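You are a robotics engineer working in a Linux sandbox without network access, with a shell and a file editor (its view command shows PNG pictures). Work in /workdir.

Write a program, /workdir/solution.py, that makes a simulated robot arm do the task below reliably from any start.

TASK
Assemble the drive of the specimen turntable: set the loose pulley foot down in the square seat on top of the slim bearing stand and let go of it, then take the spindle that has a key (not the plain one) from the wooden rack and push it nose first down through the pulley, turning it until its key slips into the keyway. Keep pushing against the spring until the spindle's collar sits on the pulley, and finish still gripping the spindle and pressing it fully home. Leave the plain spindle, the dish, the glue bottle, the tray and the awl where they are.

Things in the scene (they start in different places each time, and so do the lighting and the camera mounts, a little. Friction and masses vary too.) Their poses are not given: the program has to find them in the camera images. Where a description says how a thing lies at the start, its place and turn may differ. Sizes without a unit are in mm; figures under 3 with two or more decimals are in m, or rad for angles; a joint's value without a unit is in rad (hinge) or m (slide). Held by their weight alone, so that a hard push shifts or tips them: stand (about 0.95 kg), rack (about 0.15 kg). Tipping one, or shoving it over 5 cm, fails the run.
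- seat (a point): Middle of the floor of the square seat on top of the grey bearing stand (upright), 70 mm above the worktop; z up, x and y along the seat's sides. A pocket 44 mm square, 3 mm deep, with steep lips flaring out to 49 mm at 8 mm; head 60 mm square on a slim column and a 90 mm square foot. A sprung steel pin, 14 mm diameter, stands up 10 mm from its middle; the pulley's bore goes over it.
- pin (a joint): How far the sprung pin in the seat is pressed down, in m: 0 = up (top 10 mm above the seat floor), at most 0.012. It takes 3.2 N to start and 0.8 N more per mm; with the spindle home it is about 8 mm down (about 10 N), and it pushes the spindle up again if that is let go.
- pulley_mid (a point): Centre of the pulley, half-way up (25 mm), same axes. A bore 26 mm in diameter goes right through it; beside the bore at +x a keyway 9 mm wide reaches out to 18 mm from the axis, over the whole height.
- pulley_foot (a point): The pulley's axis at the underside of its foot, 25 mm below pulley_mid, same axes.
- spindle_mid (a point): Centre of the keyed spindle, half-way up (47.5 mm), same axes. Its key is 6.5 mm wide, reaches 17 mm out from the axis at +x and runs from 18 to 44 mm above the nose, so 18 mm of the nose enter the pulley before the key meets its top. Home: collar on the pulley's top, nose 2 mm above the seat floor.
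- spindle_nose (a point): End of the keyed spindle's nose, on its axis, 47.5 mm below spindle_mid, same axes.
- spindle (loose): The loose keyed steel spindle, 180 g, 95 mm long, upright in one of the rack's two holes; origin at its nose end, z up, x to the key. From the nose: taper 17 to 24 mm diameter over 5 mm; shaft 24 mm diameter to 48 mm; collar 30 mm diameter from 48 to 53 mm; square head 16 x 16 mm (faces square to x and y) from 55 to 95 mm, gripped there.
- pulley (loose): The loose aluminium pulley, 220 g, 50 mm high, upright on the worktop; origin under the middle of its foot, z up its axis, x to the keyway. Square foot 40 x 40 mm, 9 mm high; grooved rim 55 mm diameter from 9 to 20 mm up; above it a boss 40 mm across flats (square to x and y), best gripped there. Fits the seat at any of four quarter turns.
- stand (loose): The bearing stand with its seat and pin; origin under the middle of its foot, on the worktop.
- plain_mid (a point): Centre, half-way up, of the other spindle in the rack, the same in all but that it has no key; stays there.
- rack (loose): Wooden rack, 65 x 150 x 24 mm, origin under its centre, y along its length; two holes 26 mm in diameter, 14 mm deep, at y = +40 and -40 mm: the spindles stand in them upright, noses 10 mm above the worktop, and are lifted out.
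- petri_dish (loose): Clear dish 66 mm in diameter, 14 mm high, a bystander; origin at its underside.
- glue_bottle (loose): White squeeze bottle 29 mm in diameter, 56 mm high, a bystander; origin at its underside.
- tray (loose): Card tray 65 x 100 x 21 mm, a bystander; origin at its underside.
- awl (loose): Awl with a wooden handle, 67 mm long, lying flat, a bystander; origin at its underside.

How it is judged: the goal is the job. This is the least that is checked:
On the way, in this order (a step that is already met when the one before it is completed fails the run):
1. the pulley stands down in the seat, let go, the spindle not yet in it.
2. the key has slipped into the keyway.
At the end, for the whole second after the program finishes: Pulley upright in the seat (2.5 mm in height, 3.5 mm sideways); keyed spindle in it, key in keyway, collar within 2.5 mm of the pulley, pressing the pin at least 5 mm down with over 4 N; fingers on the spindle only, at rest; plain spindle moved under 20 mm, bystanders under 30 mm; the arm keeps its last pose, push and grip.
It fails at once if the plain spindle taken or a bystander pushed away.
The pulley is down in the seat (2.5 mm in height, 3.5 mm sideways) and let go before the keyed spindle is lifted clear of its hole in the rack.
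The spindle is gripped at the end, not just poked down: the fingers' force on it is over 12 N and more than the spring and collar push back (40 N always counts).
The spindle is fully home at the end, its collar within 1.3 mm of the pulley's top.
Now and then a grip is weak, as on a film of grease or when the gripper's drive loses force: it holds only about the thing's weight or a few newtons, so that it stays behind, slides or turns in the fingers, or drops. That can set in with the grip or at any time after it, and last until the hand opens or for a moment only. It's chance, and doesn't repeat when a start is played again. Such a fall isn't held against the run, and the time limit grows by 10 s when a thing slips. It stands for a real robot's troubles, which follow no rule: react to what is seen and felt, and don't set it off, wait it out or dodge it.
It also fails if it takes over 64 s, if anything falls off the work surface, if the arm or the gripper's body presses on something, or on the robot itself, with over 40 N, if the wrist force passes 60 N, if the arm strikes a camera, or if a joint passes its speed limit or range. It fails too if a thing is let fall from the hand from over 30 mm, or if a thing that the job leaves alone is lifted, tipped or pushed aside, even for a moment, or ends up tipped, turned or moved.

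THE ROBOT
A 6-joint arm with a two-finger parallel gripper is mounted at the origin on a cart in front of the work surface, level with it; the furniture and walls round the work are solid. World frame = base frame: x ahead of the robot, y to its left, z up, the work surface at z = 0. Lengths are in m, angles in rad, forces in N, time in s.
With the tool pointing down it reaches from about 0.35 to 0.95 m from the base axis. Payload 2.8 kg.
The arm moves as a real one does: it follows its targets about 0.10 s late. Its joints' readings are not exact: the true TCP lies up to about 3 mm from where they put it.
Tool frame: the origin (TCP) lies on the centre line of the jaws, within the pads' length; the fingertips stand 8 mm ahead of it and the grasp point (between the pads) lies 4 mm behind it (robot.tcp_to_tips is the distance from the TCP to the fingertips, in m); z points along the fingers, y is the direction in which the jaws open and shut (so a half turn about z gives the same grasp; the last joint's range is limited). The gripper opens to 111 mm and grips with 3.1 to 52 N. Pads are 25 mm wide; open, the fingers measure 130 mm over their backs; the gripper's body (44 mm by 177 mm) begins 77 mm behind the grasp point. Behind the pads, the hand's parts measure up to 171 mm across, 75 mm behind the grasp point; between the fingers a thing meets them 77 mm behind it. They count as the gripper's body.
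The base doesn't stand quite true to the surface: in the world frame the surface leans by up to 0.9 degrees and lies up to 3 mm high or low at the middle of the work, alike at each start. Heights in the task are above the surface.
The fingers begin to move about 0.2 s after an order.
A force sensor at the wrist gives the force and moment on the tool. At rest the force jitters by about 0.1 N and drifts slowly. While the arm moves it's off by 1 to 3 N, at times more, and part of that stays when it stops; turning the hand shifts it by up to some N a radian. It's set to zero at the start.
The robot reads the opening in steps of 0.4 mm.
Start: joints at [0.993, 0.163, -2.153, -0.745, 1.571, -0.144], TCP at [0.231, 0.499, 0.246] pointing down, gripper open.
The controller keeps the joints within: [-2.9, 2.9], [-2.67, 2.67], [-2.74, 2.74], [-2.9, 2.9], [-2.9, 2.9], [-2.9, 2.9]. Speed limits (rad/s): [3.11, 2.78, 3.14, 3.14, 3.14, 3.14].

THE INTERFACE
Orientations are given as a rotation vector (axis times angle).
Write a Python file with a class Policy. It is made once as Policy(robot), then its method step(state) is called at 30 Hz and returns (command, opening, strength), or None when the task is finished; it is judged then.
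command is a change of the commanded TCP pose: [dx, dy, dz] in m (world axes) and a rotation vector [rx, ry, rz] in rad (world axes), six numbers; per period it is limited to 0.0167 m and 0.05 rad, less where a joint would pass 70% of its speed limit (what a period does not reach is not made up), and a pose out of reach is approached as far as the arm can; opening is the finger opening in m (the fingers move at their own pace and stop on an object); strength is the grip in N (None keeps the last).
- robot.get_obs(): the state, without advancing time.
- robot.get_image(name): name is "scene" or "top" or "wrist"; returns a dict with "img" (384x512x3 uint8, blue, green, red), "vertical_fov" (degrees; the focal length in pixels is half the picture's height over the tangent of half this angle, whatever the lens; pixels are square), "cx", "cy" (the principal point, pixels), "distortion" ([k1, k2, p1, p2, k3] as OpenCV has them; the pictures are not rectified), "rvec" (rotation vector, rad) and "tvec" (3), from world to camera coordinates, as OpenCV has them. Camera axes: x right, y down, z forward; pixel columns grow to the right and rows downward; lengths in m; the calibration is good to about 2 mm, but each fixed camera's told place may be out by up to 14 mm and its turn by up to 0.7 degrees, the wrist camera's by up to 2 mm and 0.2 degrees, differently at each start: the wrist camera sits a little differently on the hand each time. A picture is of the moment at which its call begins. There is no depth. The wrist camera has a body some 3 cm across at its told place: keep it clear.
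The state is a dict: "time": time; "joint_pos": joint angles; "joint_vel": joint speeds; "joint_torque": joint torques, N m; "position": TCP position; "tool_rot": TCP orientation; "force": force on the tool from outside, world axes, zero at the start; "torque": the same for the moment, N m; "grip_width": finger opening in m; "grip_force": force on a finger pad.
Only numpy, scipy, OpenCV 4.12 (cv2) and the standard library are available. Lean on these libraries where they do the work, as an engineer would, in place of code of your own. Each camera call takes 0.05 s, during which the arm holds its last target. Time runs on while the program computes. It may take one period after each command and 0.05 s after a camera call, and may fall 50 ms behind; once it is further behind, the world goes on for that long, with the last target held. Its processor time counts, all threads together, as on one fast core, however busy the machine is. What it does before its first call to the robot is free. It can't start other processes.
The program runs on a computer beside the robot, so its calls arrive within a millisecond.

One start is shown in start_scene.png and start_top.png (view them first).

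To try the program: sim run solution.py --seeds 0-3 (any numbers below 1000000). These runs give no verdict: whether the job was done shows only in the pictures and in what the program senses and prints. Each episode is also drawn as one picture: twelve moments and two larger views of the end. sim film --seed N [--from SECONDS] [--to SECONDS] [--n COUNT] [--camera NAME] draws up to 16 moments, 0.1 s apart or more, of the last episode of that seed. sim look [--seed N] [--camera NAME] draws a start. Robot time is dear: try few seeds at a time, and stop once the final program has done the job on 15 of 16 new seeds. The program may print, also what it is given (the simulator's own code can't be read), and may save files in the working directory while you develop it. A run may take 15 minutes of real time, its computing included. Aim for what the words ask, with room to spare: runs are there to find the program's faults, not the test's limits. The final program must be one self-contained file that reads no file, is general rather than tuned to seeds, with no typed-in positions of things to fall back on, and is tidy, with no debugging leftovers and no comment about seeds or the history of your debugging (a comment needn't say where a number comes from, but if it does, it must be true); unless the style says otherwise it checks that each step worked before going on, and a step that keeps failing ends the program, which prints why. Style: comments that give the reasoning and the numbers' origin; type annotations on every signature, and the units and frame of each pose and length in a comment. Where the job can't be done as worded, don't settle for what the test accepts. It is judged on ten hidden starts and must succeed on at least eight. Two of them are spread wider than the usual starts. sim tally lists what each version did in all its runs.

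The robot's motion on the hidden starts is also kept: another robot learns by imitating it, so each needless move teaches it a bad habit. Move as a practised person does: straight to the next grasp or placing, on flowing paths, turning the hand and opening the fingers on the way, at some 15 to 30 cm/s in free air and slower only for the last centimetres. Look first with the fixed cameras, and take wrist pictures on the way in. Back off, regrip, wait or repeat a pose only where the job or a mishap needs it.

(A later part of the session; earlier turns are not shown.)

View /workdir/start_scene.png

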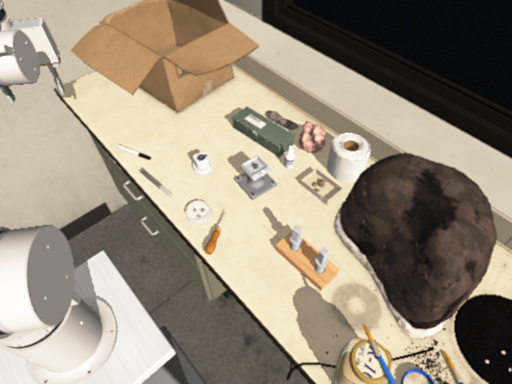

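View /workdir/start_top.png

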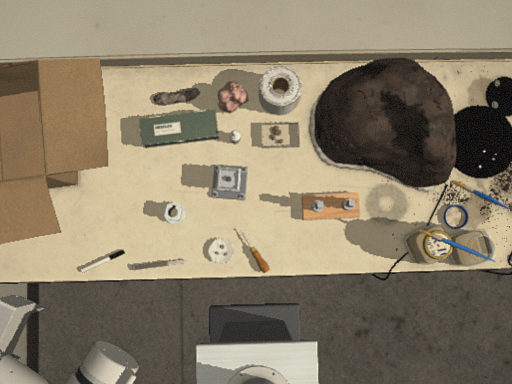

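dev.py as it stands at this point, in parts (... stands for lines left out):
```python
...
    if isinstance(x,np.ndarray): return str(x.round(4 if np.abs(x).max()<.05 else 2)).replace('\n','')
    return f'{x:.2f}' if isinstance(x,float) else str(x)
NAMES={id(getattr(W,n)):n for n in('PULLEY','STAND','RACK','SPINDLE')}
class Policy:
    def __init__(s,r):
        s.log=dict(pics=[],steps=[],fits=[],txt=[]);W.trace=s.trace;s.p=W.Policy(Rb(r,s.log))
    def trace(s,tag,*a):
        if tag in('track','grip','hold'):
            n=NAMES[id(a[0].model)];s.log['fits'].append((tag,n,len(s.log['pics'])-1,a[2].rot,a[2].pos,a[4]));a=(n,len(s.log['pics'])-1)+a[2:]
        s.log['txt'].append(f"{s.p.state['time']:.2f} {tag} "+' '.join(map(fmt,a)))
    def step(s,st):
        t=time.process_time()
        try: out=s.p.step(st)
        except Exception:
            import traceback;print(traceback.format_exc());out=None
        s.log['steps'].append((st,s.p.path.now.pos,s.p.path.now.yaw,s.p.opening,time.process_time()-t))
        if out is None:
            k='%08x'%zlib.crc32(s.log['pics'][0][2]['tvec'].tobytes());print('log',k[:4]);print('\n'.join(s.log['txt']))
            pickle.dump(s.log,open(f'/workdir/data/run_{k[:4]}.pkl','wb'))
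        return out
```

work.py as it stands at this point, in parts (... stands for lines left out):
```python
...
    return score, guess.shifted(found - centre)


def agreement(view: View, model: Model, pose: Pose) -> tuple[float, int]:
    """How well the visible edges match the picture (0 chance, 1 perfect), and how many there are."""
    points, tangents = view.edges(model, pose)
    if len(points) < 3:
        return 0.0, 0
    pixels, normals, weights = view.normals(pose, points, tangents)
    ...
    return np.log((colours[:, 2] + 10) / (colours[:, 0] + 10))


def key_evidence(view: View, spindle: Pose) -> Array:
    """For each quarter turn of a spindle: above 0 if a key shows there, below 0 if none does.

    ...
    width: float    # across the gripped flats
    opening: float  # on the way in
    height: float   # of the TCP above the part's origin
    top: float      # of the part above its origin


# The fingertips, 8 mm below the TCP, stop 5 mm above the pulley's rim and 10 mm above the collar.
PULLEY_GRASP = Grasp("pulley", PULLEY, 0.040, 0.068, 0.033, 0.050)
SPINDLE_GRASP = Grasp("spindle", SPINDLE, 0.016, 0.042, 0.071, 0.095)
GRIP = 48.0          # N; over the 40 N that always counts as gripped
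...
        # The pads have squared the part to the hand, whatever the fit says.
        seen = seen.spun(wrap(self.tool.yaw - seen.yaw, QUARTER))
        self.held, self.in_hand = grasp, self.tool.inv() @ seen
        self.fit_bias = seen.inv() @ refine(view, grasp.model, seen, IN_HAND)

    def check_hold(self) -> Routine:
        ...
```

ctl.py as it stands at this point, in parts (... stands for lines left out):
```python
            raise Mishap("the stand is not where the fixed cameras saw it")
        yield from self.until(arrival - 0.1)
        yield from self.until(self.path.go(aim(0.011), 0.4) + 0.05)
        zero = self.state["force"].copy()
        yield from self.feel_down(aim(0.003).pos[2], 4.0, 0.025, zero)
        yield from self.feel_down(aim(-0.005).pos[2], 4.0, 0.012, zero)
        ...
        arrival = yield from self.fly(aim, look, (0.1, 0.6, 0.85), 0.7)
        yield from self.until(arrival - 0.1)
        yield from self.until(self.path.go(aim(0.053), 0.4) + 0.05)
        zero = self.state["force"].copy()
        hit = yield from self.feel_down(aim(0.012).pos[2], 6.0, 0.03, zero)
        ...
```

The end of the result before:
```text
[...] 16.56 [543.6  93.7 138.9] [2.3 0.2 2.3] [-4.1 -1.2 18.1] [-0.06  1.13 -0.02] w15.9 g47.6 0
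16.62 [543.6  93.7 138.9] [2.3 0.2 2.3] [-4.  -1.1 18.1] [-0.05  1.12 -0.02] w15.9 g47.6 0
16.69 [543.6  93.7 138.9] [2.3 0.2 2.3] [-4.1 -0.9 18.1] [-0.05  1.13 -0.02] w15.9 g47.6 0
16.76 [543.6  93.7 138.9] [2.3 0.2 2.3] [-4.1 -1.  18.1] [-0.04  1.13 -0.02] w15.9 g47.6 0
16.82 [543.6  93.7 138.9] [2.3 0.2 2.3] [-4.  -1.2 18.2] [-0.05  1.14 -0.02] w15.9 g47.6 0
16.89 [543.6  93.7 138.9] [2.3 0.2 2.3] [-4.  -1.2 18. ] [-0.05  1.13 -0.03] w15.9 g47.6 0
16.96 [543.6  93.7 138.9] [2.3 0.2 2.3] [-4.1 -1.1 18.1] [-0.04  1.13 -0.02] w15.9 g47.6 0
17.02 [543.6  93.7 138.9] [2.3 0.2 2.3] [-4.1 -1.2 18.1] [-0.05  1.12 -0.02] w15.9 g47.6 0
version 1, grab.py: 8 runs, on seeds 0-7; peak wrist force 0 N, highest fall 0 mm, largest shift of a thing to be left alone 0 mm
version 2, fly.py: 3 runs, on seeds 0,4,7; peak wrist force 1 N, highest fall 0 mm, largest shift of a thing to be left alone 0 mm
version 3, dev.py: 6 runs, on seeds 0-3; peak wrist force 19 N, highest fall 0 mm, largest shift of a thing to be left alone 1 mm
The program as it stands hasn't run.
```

```bash
cd /workdir; cp work.py work_v1.py; python3 - <<'E'
s=open('work.py').read()
def rep(a,b,n=1):
    global s
    assert a in s,a
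    s=s.replace(a,b)
def cut(a,b,new):
    global s
    i=s.index(a);j=s.index(b,i) if b else len(s);s=s[:i]+new+s[j:]
cut("class Policy:",None,'''class Policy:
    """Seats the pulley, then pushes the keyed spindle home through it."""

    # Set from the fixed cameras as the job starts:
    pulley: Track
    stand: Track
    rack: Track

    def __init__(self, robot: Any) -> None:
        self.robot = robot
        self.state: dict[str, Any] = robot.get_obs()
        self.path = Path(self.tool)
        self.opening = float(self.state["grip_width"])  # m
        self.held: Optional[Grasp] = None
        self.in_hand = upright((0, 0, 0))      # the held part's pose in the tool frame
        self.fit_bias = upright((0, 0, 0))     # a free fit's error, in the part's frame
        self.taken_from = upright((0, 0, 0))   # the held part's world pose when it was gripped
        self.jaw_centre = 0.0                  # m; tool y at which the camera sees a gripped part
        self.spindle: Optional[Track] = None   # the keyed one, x towards its key, once told apart
        self.plain = np.zeros(3)               # m, world; where the other one stands
        self.job = self.assemble()

    def step(self, state: dict[str, Any]) -> Optional[tuple[Array, float, float]]:
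        """One control period: (pose change, opening in m, grip in N), or None when over."""
        self.state = state
        try:
            if self.held and state["grip_width"] < self.held.width - 0.005:
                name, self.held = self.held.name, None
                self.job.throw(Mishap(f"the {name} slipped out of the fingers"))
            else:
                next(self.job)
        except StopIteration:
            return None
        except Failure as failure:
            print(f"Giving up: {failure}")
            return None
        return self.path.advance(), self.opening, GRIP

    @property
    def tool(self) -> Pose:
        """The tool's measured world pose."""
        return Pose(turn(self.state["tool_rot"]), np.asarray(self.state["position"]))

    @property
    def carried(self) -> Pose:
        """The held (or last held) part's world pose."""
        return self.tool @ self.in_hand

    # -- moving and looking

    def until(self, clock: float) -> Routine:
        """Let the path run up to a time (s) on its clock."""
        while self.path.clock < clock:
            yield

    def picture(self) -> Routine:
        """Take a wrist picture; returns it with the hand marked as standing in its way."""
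        # The target is held for the 0.05 s this takes; running ahead before and after keeps the pace even.
        self.path.hurry = 0.025
        yield
        self.path.hurry = 0.025
        return View(self.robot.get_image("wrist"), [(self.tool, hand_solids(self.state["grip_width"]))])

    def fly(self, aim: Callable[[], Pose], look: Callable[[], Routine], moments: Sequence[float],
            delay: float = 0.0) -> Routine:
        """Move to aim() (tool pose, world), looking at given shares of the way and correcting the aim.

        Starts after delay (s). Returns the time (s, path clock) of arrival, which is still ahead.
        """
        start = self.path.clock + delay
        end = arrival = self.path.go(aim(), 0.9, delay)
        for moment in moments:
            yield from self.until(start + moment * (end - start))
            yield from look()
            arrival = self.path.go(aim(), max(0.3, arrival - self.path.clock))
        return arrival

    def rise_to(self, height: float, least: float, delay: float = 0.0) -> float:
        """Add a vertical stroke to a TCP height (m, world), timed as in Path.go; returns its end time."""
        goal = self.path.goal
        return self.path.go(goal.shifted(UP * (height - goal.pos[2])), least, delay)

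    # -- feeling

    def glide_down(self, floor: float, speed: float) -> Routine:
        """Sink through free air to a TCP height floor (m, world), slowing to speed (m/s) without a stop.

        Stopping would let the joints stick, and the tool swerve by millimetres on starting again.
        Returns the force reading (N, world) without contact.
        """
        readings, rate = [self.state["force"]], 0.0
        while self.tool.pos[2] > floor or self.path.strokes:
            zero = np.median(readings[-7:], axis=0)
            if (self.state["force"] - zero)[2] > 6.0:  # the part hangs lower than it did
                return zero
            readings.append(self.state["force"])
            left = self.path.goal.pos[2] - floor
            rate = min(rate + 0.012, speed + 5.0 * max(left, 0.0), 0.07)
            if left > -0.004 or not self.path.strokes:
                self.path.nudge(-UP * rate * PERIOD)
            yield
        return np.median(readings[-7:], axis=0)

    def give_way(self, zero: Array, sink: float, spin: float = 0.0) -> None:
        """For one period sink (m/s) and spin (rad/s) while yielding to sideways force.

        Yielding lets lips and tapers guide the part without shoving the stand. zero is the force
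        reading (N, world) without contact; 1.2 N of sideways force is taken for sensor error.
        """
        side = (self.state["force"] - zero)[:2]
        side = side * max(0.0, 1 - 1.2 / (np.linalg.norm(side) + 1e-9))
        self.path.nudge(np.append(np.clip(0.003 * side, -0.015, 0.015), -sink) * PERIOD, spin * PERIOD)

    def feel_down(self, floor: float, force: float, speed: float, zero: Array) -> Routine:
        """Sink at speed (m/s) until pushed back by force (N; returns True) or the TCP is at floor (m, world)."""
        while self.tool.pos[2] > floor:
            push = (self.state["force"] - zero)[2]
            if push > force:
                return True
            self.give_way(zero, speed * np.clip(1 - push / force, 0.25, 1))
            yield
        return False

    def lean(self, force: float, zero: Array, spin: float = 0.0) -> None:
        """For one period keep a downward push of force (N), spinning at spin (rad/s)."""
        lack = force - (self.state["force"] - zero)[2]
        self.give_way(zero, np.clip(0.0008 * lack, -0.015, 0.006), spin)

    def ease_off(self) -> None:
        """Take back the lead that the target has over the arm, which would add to a contact force."""
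        self.path.nudge(UP * (self.tool.pos[2] - self.path.now.pos[2]))

    # -- holding

    def hand_over(self, part: Pose, height: float, yaw: float) -> Pose:
        """World pose of the tool at yaw (rad), height (m) above a part's origin, the part mid-jaw."""
        hand = hand_at(part.pos + UP * height, yaw)
        return hand.shifted(-hand.rot[:, 1] * self.jaw_centre)

    def tool_for(self, part: Pose) -> Pose:
        """The tool's world pose that brings the held part to a world pose."""
        return part @ self.in_hand.inv()

    def descend_on(self, part: Track, grasp: Grasp, aim: Callable[[float], Pose], arrival: float) -> Routine:
        """Round the end of a flight, due at arrival (s), into the descent on a part, with one last look."""
        yield from self.until(arrival - 0.25)
        down = self.path.go(aim(grasp.height), 0.8)
        yield from self.until(arrival)
        part.update((yield from self.picture()))
        down = self.path.go(aim(grasp.height), max(0.3, down - self.path.clock))
        # The fingers start 0.2 s late, so they are ordered shut just before the hand arrives.
        yield from self.until(down - 0.2)
        self.opening = 0.0
        yield

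    def grip(self, grasp: Grasp, part: Pose) -> Routine:
        """Close on a part standing at a world pose and measure how it sits in the fingers."""
        self.opening, self.taken_from = 0.0, part
        self.in_hand = self.tool.inv() @ part
        deadline = self.path.clock + 1.1
        while self.state["grip_force"] < FIRM and self.path.clock < deadline:
            yield
        if abs(self.state["grip_width"] - grasp.width) > 0.003:
            raise Mishap(f"the fingers missed the {grasp.name}")
        if self.state["grip_force"] < FIRM:
            raise Mishap(f"the grip on the {grasp.name} is weak")
        view = yield from self.picture()
        seen = refine(view, grasp.model, search(view, grasp.model, [part], 0.004)[1], ON_TABLE)
        trace('grip', grasp, view, seen, 1, agreement(view, grasp.model, seen)[0])
        # The pads have squared the part to the hand, whatever the fit says.
        seen = seen.spun(wrap(self.tool.yaw - seen.yaw, QUARTER))
        self.held, self.in_hand = grasp, self.tool.inv() @ seen
        self.jaw_centre = float(np.clip(self.in_hand.pos[1], -0.003, 0.003))
        self.fit_bias = seen.inv() @ refine(view, grasp.model, seen, IN_HAND)

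    def check_hold(self) -> Routine:
        """Picture the held part and follow it if it has moved.

        Returns the view, with the part marked as standing in its way, and whether it had moved.
        """
        view = yield from self.picture()
        model, expected = self.held.model, self.carried
        seen = refine(view, model, expected @ self.fit_bias, IN_HAND)
        score = agreement(view, model, seen)[0]
        shift = expected.inv() @ seen @ self.fit_bias.inv()
        trace('hold', self.held, view, seen, 1, score, shift)
        moved = False
        if score < 0.8 * self.hold_score or np.linalg.norm(shift.pos) > 0.0015:
            yield
            slid_score, slid = slipped_pose(view, model, expected, self.held.pivot(self.in_hand))
            slid = slid @ self.fit_bias.inv()
            shift = expected.inv() @ slid
            moved = slid_score > max(score, 0.45) - 0.01 and (np.linalg.norm(shift.pos) > 0.002)
            trace('hold', self.held, view, slid, float(moved), slid_score, shift)
            if moved:
                self.in_hand, expected, self.hold_score = self.in_hand @ shift, slid, slid_score
        view.obstacles.append((expected, model.solids))
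        yield
        return view, moved

    def lift(self, height: float) -> Routine:
        """Start the held part up to a TCP height (m, world); put it back if it does not follow firmly.

        The first 20 mm are gentle: a swerve there would drag the light rack along.
        """
        start = self.path.clock
        self.rise_to(self.path.goal.pos[2] + 0.02, 0.5)
        self.rise_to(height, 0.7, 0.25)
        yield from self.until(start + 0.36)
        _, moved = yield from self.check_hold()
        if moved or self.state["grip_force"] < FIRM:
            grasp = self.held
            self.path.halt()
            yield from self.until(self.path.clock + 0.3)
            yield from self.check_hold()
            rest = self.tool_for(self.taken_from).pos[2]
            zero = yield from self.glide_down(rest + 0.012, 0.02)
            yield from self.feel_down(rest - 0.002, 4.0, 0.02, zero)
            self.ease_off()
            yield from self.release(grasp)
            raise Mishap(f"the {grasp.name} slid in the fingers")

    def release(self, grasp: Grasp) -> Routine:
        """Open the fingers until they are clear of the part."""
        self.held, self.opening = None, grasp.opening
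        deadline = self.path.clock + 1.0
        while self.state["grip_width"] < grasp.width + 0.003 and self.path.clock < deadline:
            yield

    # -- the job

    def assemble(self) -> Routine:
        """The whole job."""
        pulley, stand, rack = survey(View(self.robot.get_image("top")), View(self.robot.get_image("scene")))
        self.pulley = Track(PULLEY, pulley, 0.035, 0.005, 6)
        self.stand = Track(STAND, stand, 0.035, 0.005)
        yield from self.persist(self.take_pulley, self.seat_pulley, self.find_pulley)
        # The top camera's error is much the same for all three parts.
        self.rack = Track(RACK, rack.shifted(self.stand.pose.pos - stand.pos), 0.02, 0.0015)
        yield from self.persist(self.take_spindle, self.insert_spindle, self.find_spindle)

    def persist(self, take: Callable[[], Routine], place: Callable[[], Routine],
                find: Callable[[], Routine]) -> Routine:
        """Take a part and place it; after a mishap, go on from wherever the part then is.

        find looks for a part that is not in the hand, and returns True if it is in place after all.
        """
        for tries_left in range(TRIES - 1, -1, -1):
            try:
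                if not self.held:
                    yield from take()
                yield from place()
                return
            except Mishap as mishap:
                if not tries_left:
                    raise Failure(f"{mishap}, on the last of {TRIES} tries") from mishap
                print(f"Trying again: {mishap}")
                self.path.halt()
                if not self.held and (yield from find()):
                    return

    def take_pulley(self) -> Routine:
        """Fly to the pulley and grip it across two flats of its boss."""
        pulley, grasp = self.pulley, PULLEY_GRASP
        # Half-way between the hand's heading now and at the stand, so that it need not turn back.
        heading = (self.tool.yaw + bearing(self.stand.pose.pos)) / 2

        def aim(height: float = grasp.top + 0.04) -> Pose:
            nonlocal heading
            if pulley.sightings:
                heading += wrap(pulley.pose.yaw - heading, QUARTER)
            return self.hand_over(pulley.pose, height, heading)

        def look() -> Routine:
            pulley.update((yield from self.picture()))

        self.opening, self.taken_from = grasp.opening, pulley.pose
        arrival = yield from self.fly(aim, look, (0.4, 0.6, 0.8))
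        if not pulley.sightings:
            raise Mishap("the pulley is not where it was expected")
        yield from self.descend_on(pulley, grasp, aim, arrival)
        keyway = pulley.evidence(keyway_evidence)
        trace('keyway', keyway)
        if not self.stand.sightings:
            guess = self.stand.pose
            self.stand = Track(STAND, upright([*guess.pos[:2], pulley.pose.pos[2]], guess.yaw), 0.035, 0.002)
        yield from self.grip(grasp, pulley.pose.spun(QUARTER * keyway.argmax()))
        yield from self.lift(self.stand.pose.pos[2] + SEAT + PULLEY_HOVER + grasp.height)

    def seat_pulley(self) -> Routine:
        """Carry the pulley to the stand, set it down in the seat and let go."""
        stand = self.stand
        # The quarter turn that leaves the camera facing away from the robot, with the rack in view.
        yaw = bearing(stand.pose.pos) + self.carried.yaw - self.tool.yaw

        def aim(height: float = PULLEY_HOVER) -> Pose:
            nonlocal yaw
            yaw += wrap(stand.pose.yaw - yaw, QUARTER)
            return self.tool_for(upright(stand.pose.pos + UP * (SEAT + height), yaw))

        def look() -> Routine:
            stand.update((yield from self.check_hold())[0])

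        arrival = yield from self.fly(aim, look, (0.25, 0.5, 0.75))
        if not stand.sightings:
            raise Failure("the stand is not where the fixed cameras saw it")
        yield from self.until(arrival - 0.15)
        zero = yield from self.glide_down(aim(0.010).pos[2], 0.02)
        yield from self.feel_down(aim(-0.006).pos[2], 4.0, 0.02, zero)
        trace('seat', self.tool.pos - aim(0).pos, self.state["force"] - zero)
        self.ease_off()
        if self.tool.pos[2] > aim(0.004).pos[2]:
            # Either it has slid down in the fingers, or it stands on a lip.
            yield from self.check_hold()
            if self.tool.pos[2] > aim(0.004).pos[2]:
                yield from self.back_off(aim())
                raise Mishap("the pulley caught on the seat's lips")
        placed = self.carried
        yield from self.release(PULLEY_GRASP)
        self.pulley = Track(PULLEY, upright(placed.pos, placed.yaw), 0.006, 0.001)
        top = self.rise_to(placed.pos[2] + 0.08, 0.5)
        yield from self.until(top - 0.25)
        if not (self.pulley.update((yield from self.picture())) and self.is_seated()):
            raise Mishap("the pulley is not in the seat")

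    def is_seated(self) -> bool:
        """Whether the pulley, as last seen, is in the seat: 2 mm of play, and 2 mm for the camera."""
        offset = self.stand.pose.inv() @ self.pulley.pose
        trace('seated', offset)
        return bool(np.abs(offset.pos - UP * SEAT).max() < 0.004 and abs(wrap(offset.yaw, QUARTER)) < 0.15)

    def back_off(self, hover: Pose) -> Routine:
        """Lift the held part to hover (tool pose, world), then aside so that the camera sees past it."""
        yield from self.until(self.rise_to(hover.pos[2], 0.6) - 0.1)
        yield from self.until(self.path.go(hover.shifted(-0.06 * hover.rot[:, 0]), 0.6) - 0.1)

    def spindle_grasp(self, spindle: Pose, height: float, face_key: bool = False) -> Pose:
        """World pose of the tool height (m) above the nose of a spindle (world pose, x to its key).

        Of the four grasps it is the nearest that leaves the last joint room for the turn to the
        keyway and, if face_key, lets the camera see the key.
        """
        heading = self.path.goal.yaw
        options = heading + wrap(spindle.yaw - heading, QUARTER) + QUARTER * np.arange(-2, 3)
        final = options + wrap(self.pulley.pose.yaw - spindle.yaw)
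        joint = np.maximum(np.abs(wrist_joint(options, spindle.pos)), np.abs(wrist_joint(final, self.pulley.pose.pos)))
        cost = np.abs(options - heading) + 9 * (joint > 2.6) + face_key * 2 * (1 - np.cos(options - spindle.yaw))
        return self.hand_over(spindle, height, options[cost.argmin()])

    def choose_spindle(self) -> Routine:
        """Fly to the rack and tell which spindle has the key, and where; returns the time of arrival (s)."""
        rack, grasp = self.rack, SPINDLE_GRASP
        spindles = [Track(SPINDLE, rack.pose @ hole, 0.004, 0.001, 8, grasp.top) for hole in HOLES]
        evidence = np.zeros((2, 4))  # for a key on each spindle at each quarter turn
        heading = self.tool.yaw

        def likeliest() -> tuple[int, Pose]:
            which, quarter = divmod(int(evidence.argmax()), 4)
            return which, spindles[which].pose.spun(quarter * QUARTER)

        def sure() -> bool:
            second, first = np.sort(evidence.ravel())[-2:]
            return first > 0.7 and first > 3 * second

        def aim() -> Pose:
            return self.spindle_grasp(likeliest()[1], grasp.top + 0.04, not sure())

        def first_aim() -> Pose:
            return aim() if sure() else hand_at(rack.pose.pos + UP * (grasp.top + 0.05), heading)

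        def look() -> Routine:
            view = yield from self.picture()
            if sure():
                spindles[likeliest()[0]].update(view)
                return
            rack.update(view)
            for i, spindle in enumerate(spindles if rack.sightings else ()):
                yield
                spindle.move_to((rack.pose @ HOLES[i]).pos)
                if spindle.update(view):
                    yield
                    evidence[i] += key_evidence(view, spindle.pose)
            trace('key', evidence)

        arrival = yield from self.fly(first_aim, look, (0.3, 0.55, 0.8))
        # A key on the far side stays hidden: go to the likeliest spindle with the camera turned to it.
        for _ in range(TRIES):
            if not sure():
                arrival = yield from self.fly(aim, look, (0.85,))
        if not sure():
            raise Failure("no key can be seen on either spindle")
        which, pose = likeliest()
        self.spindle, self.plain = spindles[which], spindles[1 - which].pose.pos
        self.spindle.pose = pose
        return arrival

    def take_spindle(self) -> Routine:
        """Fly to the keyed spindle and grip it by its head."""
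        grasp = SPINDLE_GRASP

        def aim(height: float = grasp.top + 0.04) -> Pose:
            return self.spindle_grasp(self.spindle.pose, height)

        def look() -> Routine:
            self.spindle.update((yield from self.picture()))

        self.opening = grasp.opening
        if self.spindle is None:
            arrival = yield from self.choose_spindle()
        else:
            arrival = yield from self.fly(aim, look, (0.7,))
        yield from self.descend_on(self.spindle, grasp, aim, arrival)
        yield from self.grip(grasp, self.spindle.pose)
        if not self.in_bore(self.carried):
            yield from self.lift(self.pulley.pose.pos[2] + SPINDLE_HOVER + grasp.height)

    def in_bore(self, spindle: Pose) -> bool:
        """Whether the nose of a spindle (world pose) is in the pulley."""
        nose = self.pulley.pose.inv().apply(spindle.pos)
        return bool(np.hypot(nose[0], nose[1]) < 0.008 and -0.01 < nose[2] < BORE_MOUTH - 0.004)

    def insert_spindle(self) -> Routine:
        """Carry the spindle to the pulley, key over keyway, and press it home."""
        pulley = self.pulley

        def aim(height: float = SPINDLE_HOVER) -> Pose:
            return self.tool_for(pulley.pose.shifted(UP * height))

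        def look() -> Routine:
            pulley.update((yield from self.check_hold())[0])

        if self.in_bore(self.carried):
            self.path.go(self.tool_for(upright(self.carried.pos, pulley.pose.yaw)))
            while self.path.strokes:
                yield
            zero = self.state["force"] * [0, 0, 0] + self.free_force
        else:
            # The delay lets the nose rise over the plain spindle first.
            arrival = yield from self.fly(aim, look, (0.2, 0.55, 0.8), 0.15)
            yield from self.until(arrival - 0.15)
            zero = yield from self.glide_down(aim(BORE_MOUTH + 0.003).pos[2], 0.028)
        if (yield from self.feel_down(aim(KEY_LANDS - 0.004).pos[2], 5.0, 0.028, zero)):
            trace('bore', self.tool.pos - aim(0).pos, self.state["force"] - zero)
            self.ease_off()
            yield from self.check_hold()
            if not (self.in_bore(self.carried) and (yield from self.find_keyway(zero))):
                yield from self.back_off(aim())
                raise Mishap("the spindle caught on the pulley's top")
        yield from self.press_home(zero)

    def find_keyway(self, zero: Array) -> Routine:
        """With the key resting on the pulley, turn to and fro until it slips in (returns True)."""
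        caught, angle = self.tool.pos[2], 0.0
        # The pulley turns with the key by up to 0.1 rad in its seat, so the sweeps go well past that.
        for limit in (0.2, -0.2, 0.45, -0.45):
            while (limit - angle) * limit > 0:
                spin = 0.3 * np.sign(limit)
                angle += spin * PERIOD
                self.lean(6.0, zero, spin)
                yield
                if self.tool.pos[2] < caught - 0.0015:
                    return True
        return False

    def press_home(self, zero: Array) -> Routine:
        """Push the spindle down against the spring until the collar stops it, and keep pressing."""
        home = self.tool_for(self.pulley.pose.shifted(UP * HOME)).pos[2]
        yield from self.feel_down(home - 0.004, PRESS - 3, 0.035, zero)
        heights = []
        for _ in range(12):
            self.lean(PRESS, zero)
            heights.append(self.tool.pos[2])
            yield
        push = (self.state["force"] - zero)[2]
        trace('home', self.tool.pos[2] - home, push, np.ptp(heights[-6:]) * 1000)
        if (abs(self.tool.pos[2] - home) < 0.003 and push > PRESS - 4 and np.ptp(heights[-6:]) < 0.0003
                and self.state["grip_force"] > FIRM):
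            return
        yield from self.release(SPINDLE_GRASP)
        raise Mishap("the spindle did not go home in a firm grip")

    # -- finding a lost part

    def look_round(self, grasp: Grasp, identify: Callable[[View, Array], Optional[Pose]]) -> Routine:
        """Open, rise and picture the place where a part was lost until identify gives its world pose.

        identify gets the view and the world point (m) at the middle of the area to be searched.
        """
        lost = self.carried.pos
        yield from self.release(grasp)
        yield from self.until(self.rise_to(max(self.path.goal.pos[2], 0.21 if grasp is SPINDLE_GRASP else 0.16), 0.5))
        for offset in ((0, 0), (-0.08, 0), (0, 0.12), (0.1, 0), (0, -0.12)):
            goal = self.path.goal
            spot = np.array([lost[0] + offset[0], lost[1] + offset[1], goal.pos[2]])
            if any(offset):
                yield from self.until(self.path.go(hand_at(spot, bearing(spot)), 0.5) + 0.1)
            pose = identify((yield from self.picture()), spot)
            if pose:
                return pose
        raise Failure(f"the {grasp.name} is lost or has fallen over")

    def find_pulley(self) -> Routine:
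        """Look for the pulley in the seat or standing on the worktop; True if it is in the seat."""
        seat = self.stand.pose.shifted(UP * SEAT)

        def identify(view: View, spot: Array) -> Optional[Pose]:
            table = upright([spot[0], spot[1], self.stand.pose.pos[2]])
            hits = [locate(view, PULLEY, spins(table, 8), 0.11), locate(view, PULLEY, [seat], 0.004)]
            trace('find', *[x for hit in hits for x in hit])
            hits = [(score, pose) for score, pose in hits if score > 0.55 and bore_darkness(view, pose) > 0.2]
            return max(hits, key=lambda hit: hit[0])[1] if hits else None

        pose = yield from self.look_round(PULLEY_GRASP, identify)
        self.pulley = Track(PULLEY, pose, 0.008, 0.002)
        return False

    def find_spindle(self) -> Routine:
        yield
        raise Failure('todo')
''')
rep("TRIES = 4",'''SPINDLE_HOVER = 0.070  # on the way there
PULLEY_HOVER = 0.026   # m, the pulley's foot above the seat floor on the way there; the pin is 10 mm high
FIRM = 0.85 * GRIP
TRIES = 4''')
rep("    top: float      # of the part above its origin\n",'''    top: float      # of the part above its origin

    def pivot(self, in_hand: Pose) -> Pose:
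        return in_hand
''')
rep("def key_evidence(",'''def slipped_pose(view: View, model: Model, expected: Pose, in_hand: Pose) -> tuple[float, Pose]:
    """(agreement, world pose) of a held part that has slid along the fingers or swung between the pads.

    expected is its world pose had it stayed put, in_hand the same in the tool frame.
    """
    tool = expected @ in_hand.inv()
    guesses = [tool @ Pose(turn((0, swing, 0)), UP * slide) @ in_hand
               for slide in np.arange(-0.008, 0.03, 0.002) for swing in (-0.2, -0.1, 0, 0.1, 0.2)]
    guesses.sort(key=lambda guess: -agreement(view, model, guess, False)[0])
    fits = [refine(view, model, guess, IN_HAND) for guess in guesses[:3]]
    return max(((agreement(view, model, fit)[0], fit) for fit in fits), key=lambda hit: hit[0])


def key_evidence(''')
rep("def agreement(view: View, model: Model, pose: Pose)","def agreement(view: View, model: Model, pose: Pose, masked: bool = True)")
rep("    points, tangents = view.edges(model, pose)\n    if len(points) < 3:","    points, tangents = view.edges(model, pose, masked)\n    if len(points) < 3:")
rep("        self.fit_bias = seen.inv()","        self.hold_score = agreement(view, grasp.model, seen)[0]\n        self.fit_bias = seen.inv()")
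rep("zero = self.state[\"force\"] * [0, 0, 0] + self.free_force","zero = self.state[\"force\"]")
open('work.py','w').write(s)
E
sim run dev.py --seeds 4-11 > o1.txt; grep -v "track\|hold PULLEY.* 1 \|hold SPINDLE.* 1 \|drawn" o1.txt
```

```text
seed 4: ran (17.85 s, 0.18 s of it while the program computed)
  peaks (forces smoothed over 0.04 s; joint_speed as a share of its limit): {'wrist_N': 21.34, 'joint_speed': 0.3}
  printed:
    Trying again: the pulley slipped out of the fingers
    Trying again: the spindle slid in the fingers
    Giving up: todo
    log 3773
    3.22 keyway [ 3.72 -0.01 -0.83 -0.54]
    3.72 grip PULLEY 6 [572.8 193.1  -4.8] r[-0.   0.  57.3] 1 0.90
    5.42 find 0.78 [576.1 193.2  -4.8] r[-0.   0.  57.8] 0.00 [549.   -7.8  65.2] r[ 0.   0.  75.4]
    7.00 keyway [ 3.21 -0.87 -1.27 -0.13]
    7.50 grip PULLEY 13 [575.2 194.3  -5. ] r[-0.   0.  58.7] 1 0.93
    10.48 seat [0.0005 0.0003 0.0006] [0.63 0.14 4.08]
    11.05 seated [ 0.5 -0.4 70.6] r[ -0.    0.  -89.8]
    11.65 key [[ 0.99 -0.99 -0.15  0.  ] [ 0.    0.    0.    0.  ]]
    13.33 grip SPINDLE 23 [ 476.  -203.4    3.9] r[  0.    0.  -11.7] 1 0.89
    13.87 hold SPINDLE 24 [ 473.7 -202.1   18.3] r[  0.2   0.7 -11.2] 1.00 0.90 [-0.4  0.2 -3.1] r[0.1 0.4 0.4]
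seed 5: ran (15.95 s, 0.23 s of it while the program computed)
  peaks (forces smoothed over 0.04 s; joint_speed as a share of its limit): {'wrist_N': 20.41, 'joint_speed': 0.53}
  printed:
    log ff5d
    2.93 keyway [ 5.24 -0.46 -0.94 -0.83]
    3.43 grip PULLEY 6 [485.6 211.7  -2.1] r[-0.   0.  72.3] 1 0.80
    6.52 seat [0.001  0.0001 0.0013] [-2.67  0.07 15.04]
    7.08 seated [ 0.8 -1.8 71.3] r[ -0.   -0.  -90.6]
    7.68 key [[0. 0. 0. 0.] [0. 0. 0. 0.]]
    8.07 key [[ 0.   -1.45  1.   -1.62] [ 0.    0.    0.    0.  ]]
    9.67 grip SPINDLE 16 [ 376.4 -254.5    6.2] r[ 0.  0. 26.] 1 0.86
    14.65 home -0.00 22.09 0.01
seed 6: ran (17.07 s, 0.12 s of it while the program computed)
  peaks (forces smoothed over 0.04 s; joint_speed as a share of its limit): {'wrist_N': 25.21, 'joint_speed': 0.41}
  printed:
    log d66f
    2.39 keyway [-1.06 -0.93  7.48 -1.44]
    2.89 grip PULLEY 6 [465.3 334.5  -1.2] r[  -0.     0.  -157.8] 1 0.92
    6.44 seat [ 0.0009  0.0002 -0.0011] [-3.18  0.74 16.8 ]
    7.01 seated [ 1.7  0.3 68.9] r[  0.    0.  179.8]
    7.61 key [[-1.   -0.03  0.    0.  ] [ 0.    0.    0.    0.  ]]
    7.99 key [[-2.   -1.7   0.    0.  ] [ 1.   -1.74  0.   -1.09]]
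    9.82 grip SPINDLE 16 [ 387.7 -322.8    8.8] r[ 0.   0.  36.6] 1 0.89
    10.36 hold SPINDLE 17 [ 386.  -320.1   25.1] r[ 0.2 -0.2 36.1] 0.00 0.90 [ 0.5  0.3 -1. ] r[-0.2 -0.3 -0.2]
    15.78 home 0.00 24.82 0.01
seed 7: ran (14.98 s, 0.17 s of it while the program computed)
  peaks (forces smoothed over 0.04 s; joint_speed as a share of its limit): {'wrist_N': 22.42, 'joint_speed': 0.42}
  printed:
    log 91c0
    2.53 keyway [ 5.45 -0.4  -1.52 -0.98]
    3.03 grip PULLEY 6 [472.6 300.4  -1.3] r[-0.   0.  63.3] 1 0.92
    6.08 seat [0.0006 0.0005 0.0005] [-2.35 -0.31 14.37]
    6.65 seated [ 0.8 -1.3 70.5] r[ -0.   -0.  -90.7]
    7.25 key [[0. 0. 0. 0.] [0. 0. 0. 0.]]
    7.63 key [[ 0.    0.    0.    0.  ] [ 0.    0.    1.   -1.29]]
    9.07 grip SPINDLE 16 [ 403.6 -122.6    7.9] r[ 0.   0.  -2.5] 1 0.69
    13.68 home 0.00 24.26 0.01
seed 8: ran (15.96 s, 0.17 s of it while the program computed)
  peaks (forces smoothed over 0.04 s; joint_speed as a share of its limit): {'wrist_N': 23.49, 'joint_speed': 0.61}
  printed:
    log 5717
    2.91 keyway [ 3.69 -1.38 -1.34 -1.06]
    3.41 grip PULLEY 6 [ 5.003e+02  2.238e+02 -5.000e-01] r[-0.  0. -8.] 1 0.86
    6.49 seat [ 0.0006  0.0004 -0.0006] [-1.89  0.07 12.13]
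    7.06 seated [ 1.2  0.4 69.4] r[  0.    0.  -90.2]
    7.69 key [[0. 0. 0. 0.] [0. 0. 0. 0.]]
    8.07 key [[0. 0. 0. 0.] [0. 0. 0. 0.]]
    8.53 key [[ 0.    0.   -1.   -1.16] [ 0.   -0.04  1.   -1.06]]
    9.84 grip SPINDLE 16 [ 453.2 -160.2    8.8] r[  0.    0.  -14.7] 1 0.81
    10.38 hold SPINDLE 17 [ 450.  -158.2   25.5] r[  0.4   0.5 -15. ] 0.00 0.91 [-0.5 -0.1 -0.4] r[0.2 0.1 0.1]
    11.44 hold SPINDLE 19 [495.5 -36.  141.6] r[  0.5  -0.1 -51.1] 0.00 0.91 [-0.7 -0.1 -0.2] r[ 0.3  0.4 -0.2]
    11.79 hold SPINDLE 20 [521.3  36.  142. ] r[  0.9   0.6 -71.8] 0.00 0.92 [-1.8 -0.1 -0. ] r[ 0.1  1.2 -0.3]
    14.66 home 0.00 24.57 0.00
seed 9: ran (16.38 s, 0.3 s of it while the program computed)
  peaks (forces smoothed over 0.04 s; joint_speed as a share of its limit): {'wrist_N': 14.71, 'joint_speed': 0.45}
  printed:
    Trying again: the spindle slid in the fingers
    Giving up: todo
    log 26e8
    2.67 keyway [-0.88  6.49 -0.22 -1.34]
    3.17 grip PULLEY 6 [461.1 297.9  -1.2] r[  0.   0. 134.] 1 0.90
    6.58 seat [ 0.0005  0.0002 -0.0002] [-0.99  1.25  8.47]
    7.15 seated [ 0.8 -0.  69.8] r[ 0.   0.  90.3]
    7.63 key [[0. 0. 0. 0.] [0. 0. 0. 0.]]
    8.07 key [[0. 0. 0. 0.] [0. 0. 0. 0.]]
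    8.45 key [[ 0.    0.    0.    0.  ] [ 0.   -0.92 -1.   -0.53]]
    9.80 key [[ 0.    0.    0.44 -0.96] [ 0.   -0.92 -1.   -0.53]]
    10.78 key [[ 0.    0.    1.05 -2.04] [ 0.   -0.92 -1.   -0.53]]
    11.97 grip SPINDLE 18 [ 391.5 -316.5    8.7] r[ 0.   0.  14.9] 1 0.78
seed 10: ran (15.9 s, 0.22 s of it while the program computed)
  peaks (forces smoothed over 0.04 s; joint_speed as a share of its limit): {'wrist_N': 19.52, 'joint_speed': 0.46}
  printed:
    log e25e
    2.75 keyway [-0.69  6.65 -1.14 -1.08]
    3.25 grip PULLEY 6 [505.2 281.9  -4.3] r[  0.    0.  129.4] 1 0.79
    6.67 seat [ 0.0006  0.0001 -0.0014] [-1.75  0.26 10.36]
    7.23 seated [ 0.3 -1.3 68.6] r[-0.  -0.   0.4]
    7.77 key [[0. 0. 0. 0.] [0. 0. 0. 0.]]
    8.08 key [[ 0.   -1.76 -1.   -1.71] [ 0.    0.    0.    0.  ]]
    8.40 key [[ 0.   -3.06 -1.95 -2.74] [ 0.   -1.12  1.45  0.  ]]
    10.12 grip SPINDLE 16 [ 434.9 -216.7    5.3] r[ 0.   0.  35.6] 1 0.83
    14.60 home -0.00 20.75 0.00
seed 11: ran (15.51 s, 0.19 s of it while the program computed)
  peaks (forces smoothed over 0.04 s; joint_speed as a share of its limit): {'wrist_N': 24.92, 'joint_speed': 0.57}
  printed:
    log 9dac
    2.96 keyway [ 4.86 -1.27 -1.53 -0.97]
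    3.46 grip PULLEY 6 [562.8 258.7  -2.6] r[ 0.   0.  36.3] 1 0.87
    6.78 seat [0.0006 0.0003 0.0002] [-1.15  3.36 11.67]
    7.34 seated [ 1.  -0.5 70.2] r[ -0.   -0.  -89.1]
    7.91 key [[ 1.  -1.4  0.  -0. ] [ 0.   0.   0.   0. ]]
    9.72 grip SPINDLE 16 [ 407.4 -231.     7.4] r[ 0.   0.  27.4] 1 0.80
    11.38 hold SPINDLE 20 [419.  -77.9 138.5] r[-0.5 -0.4 -9.9] 0.00 0.78 [-1.   0.1 -1.8] r[-0.4  0.   0.1]
    14.21 home 0.00 18.63 0.02
8 run
```

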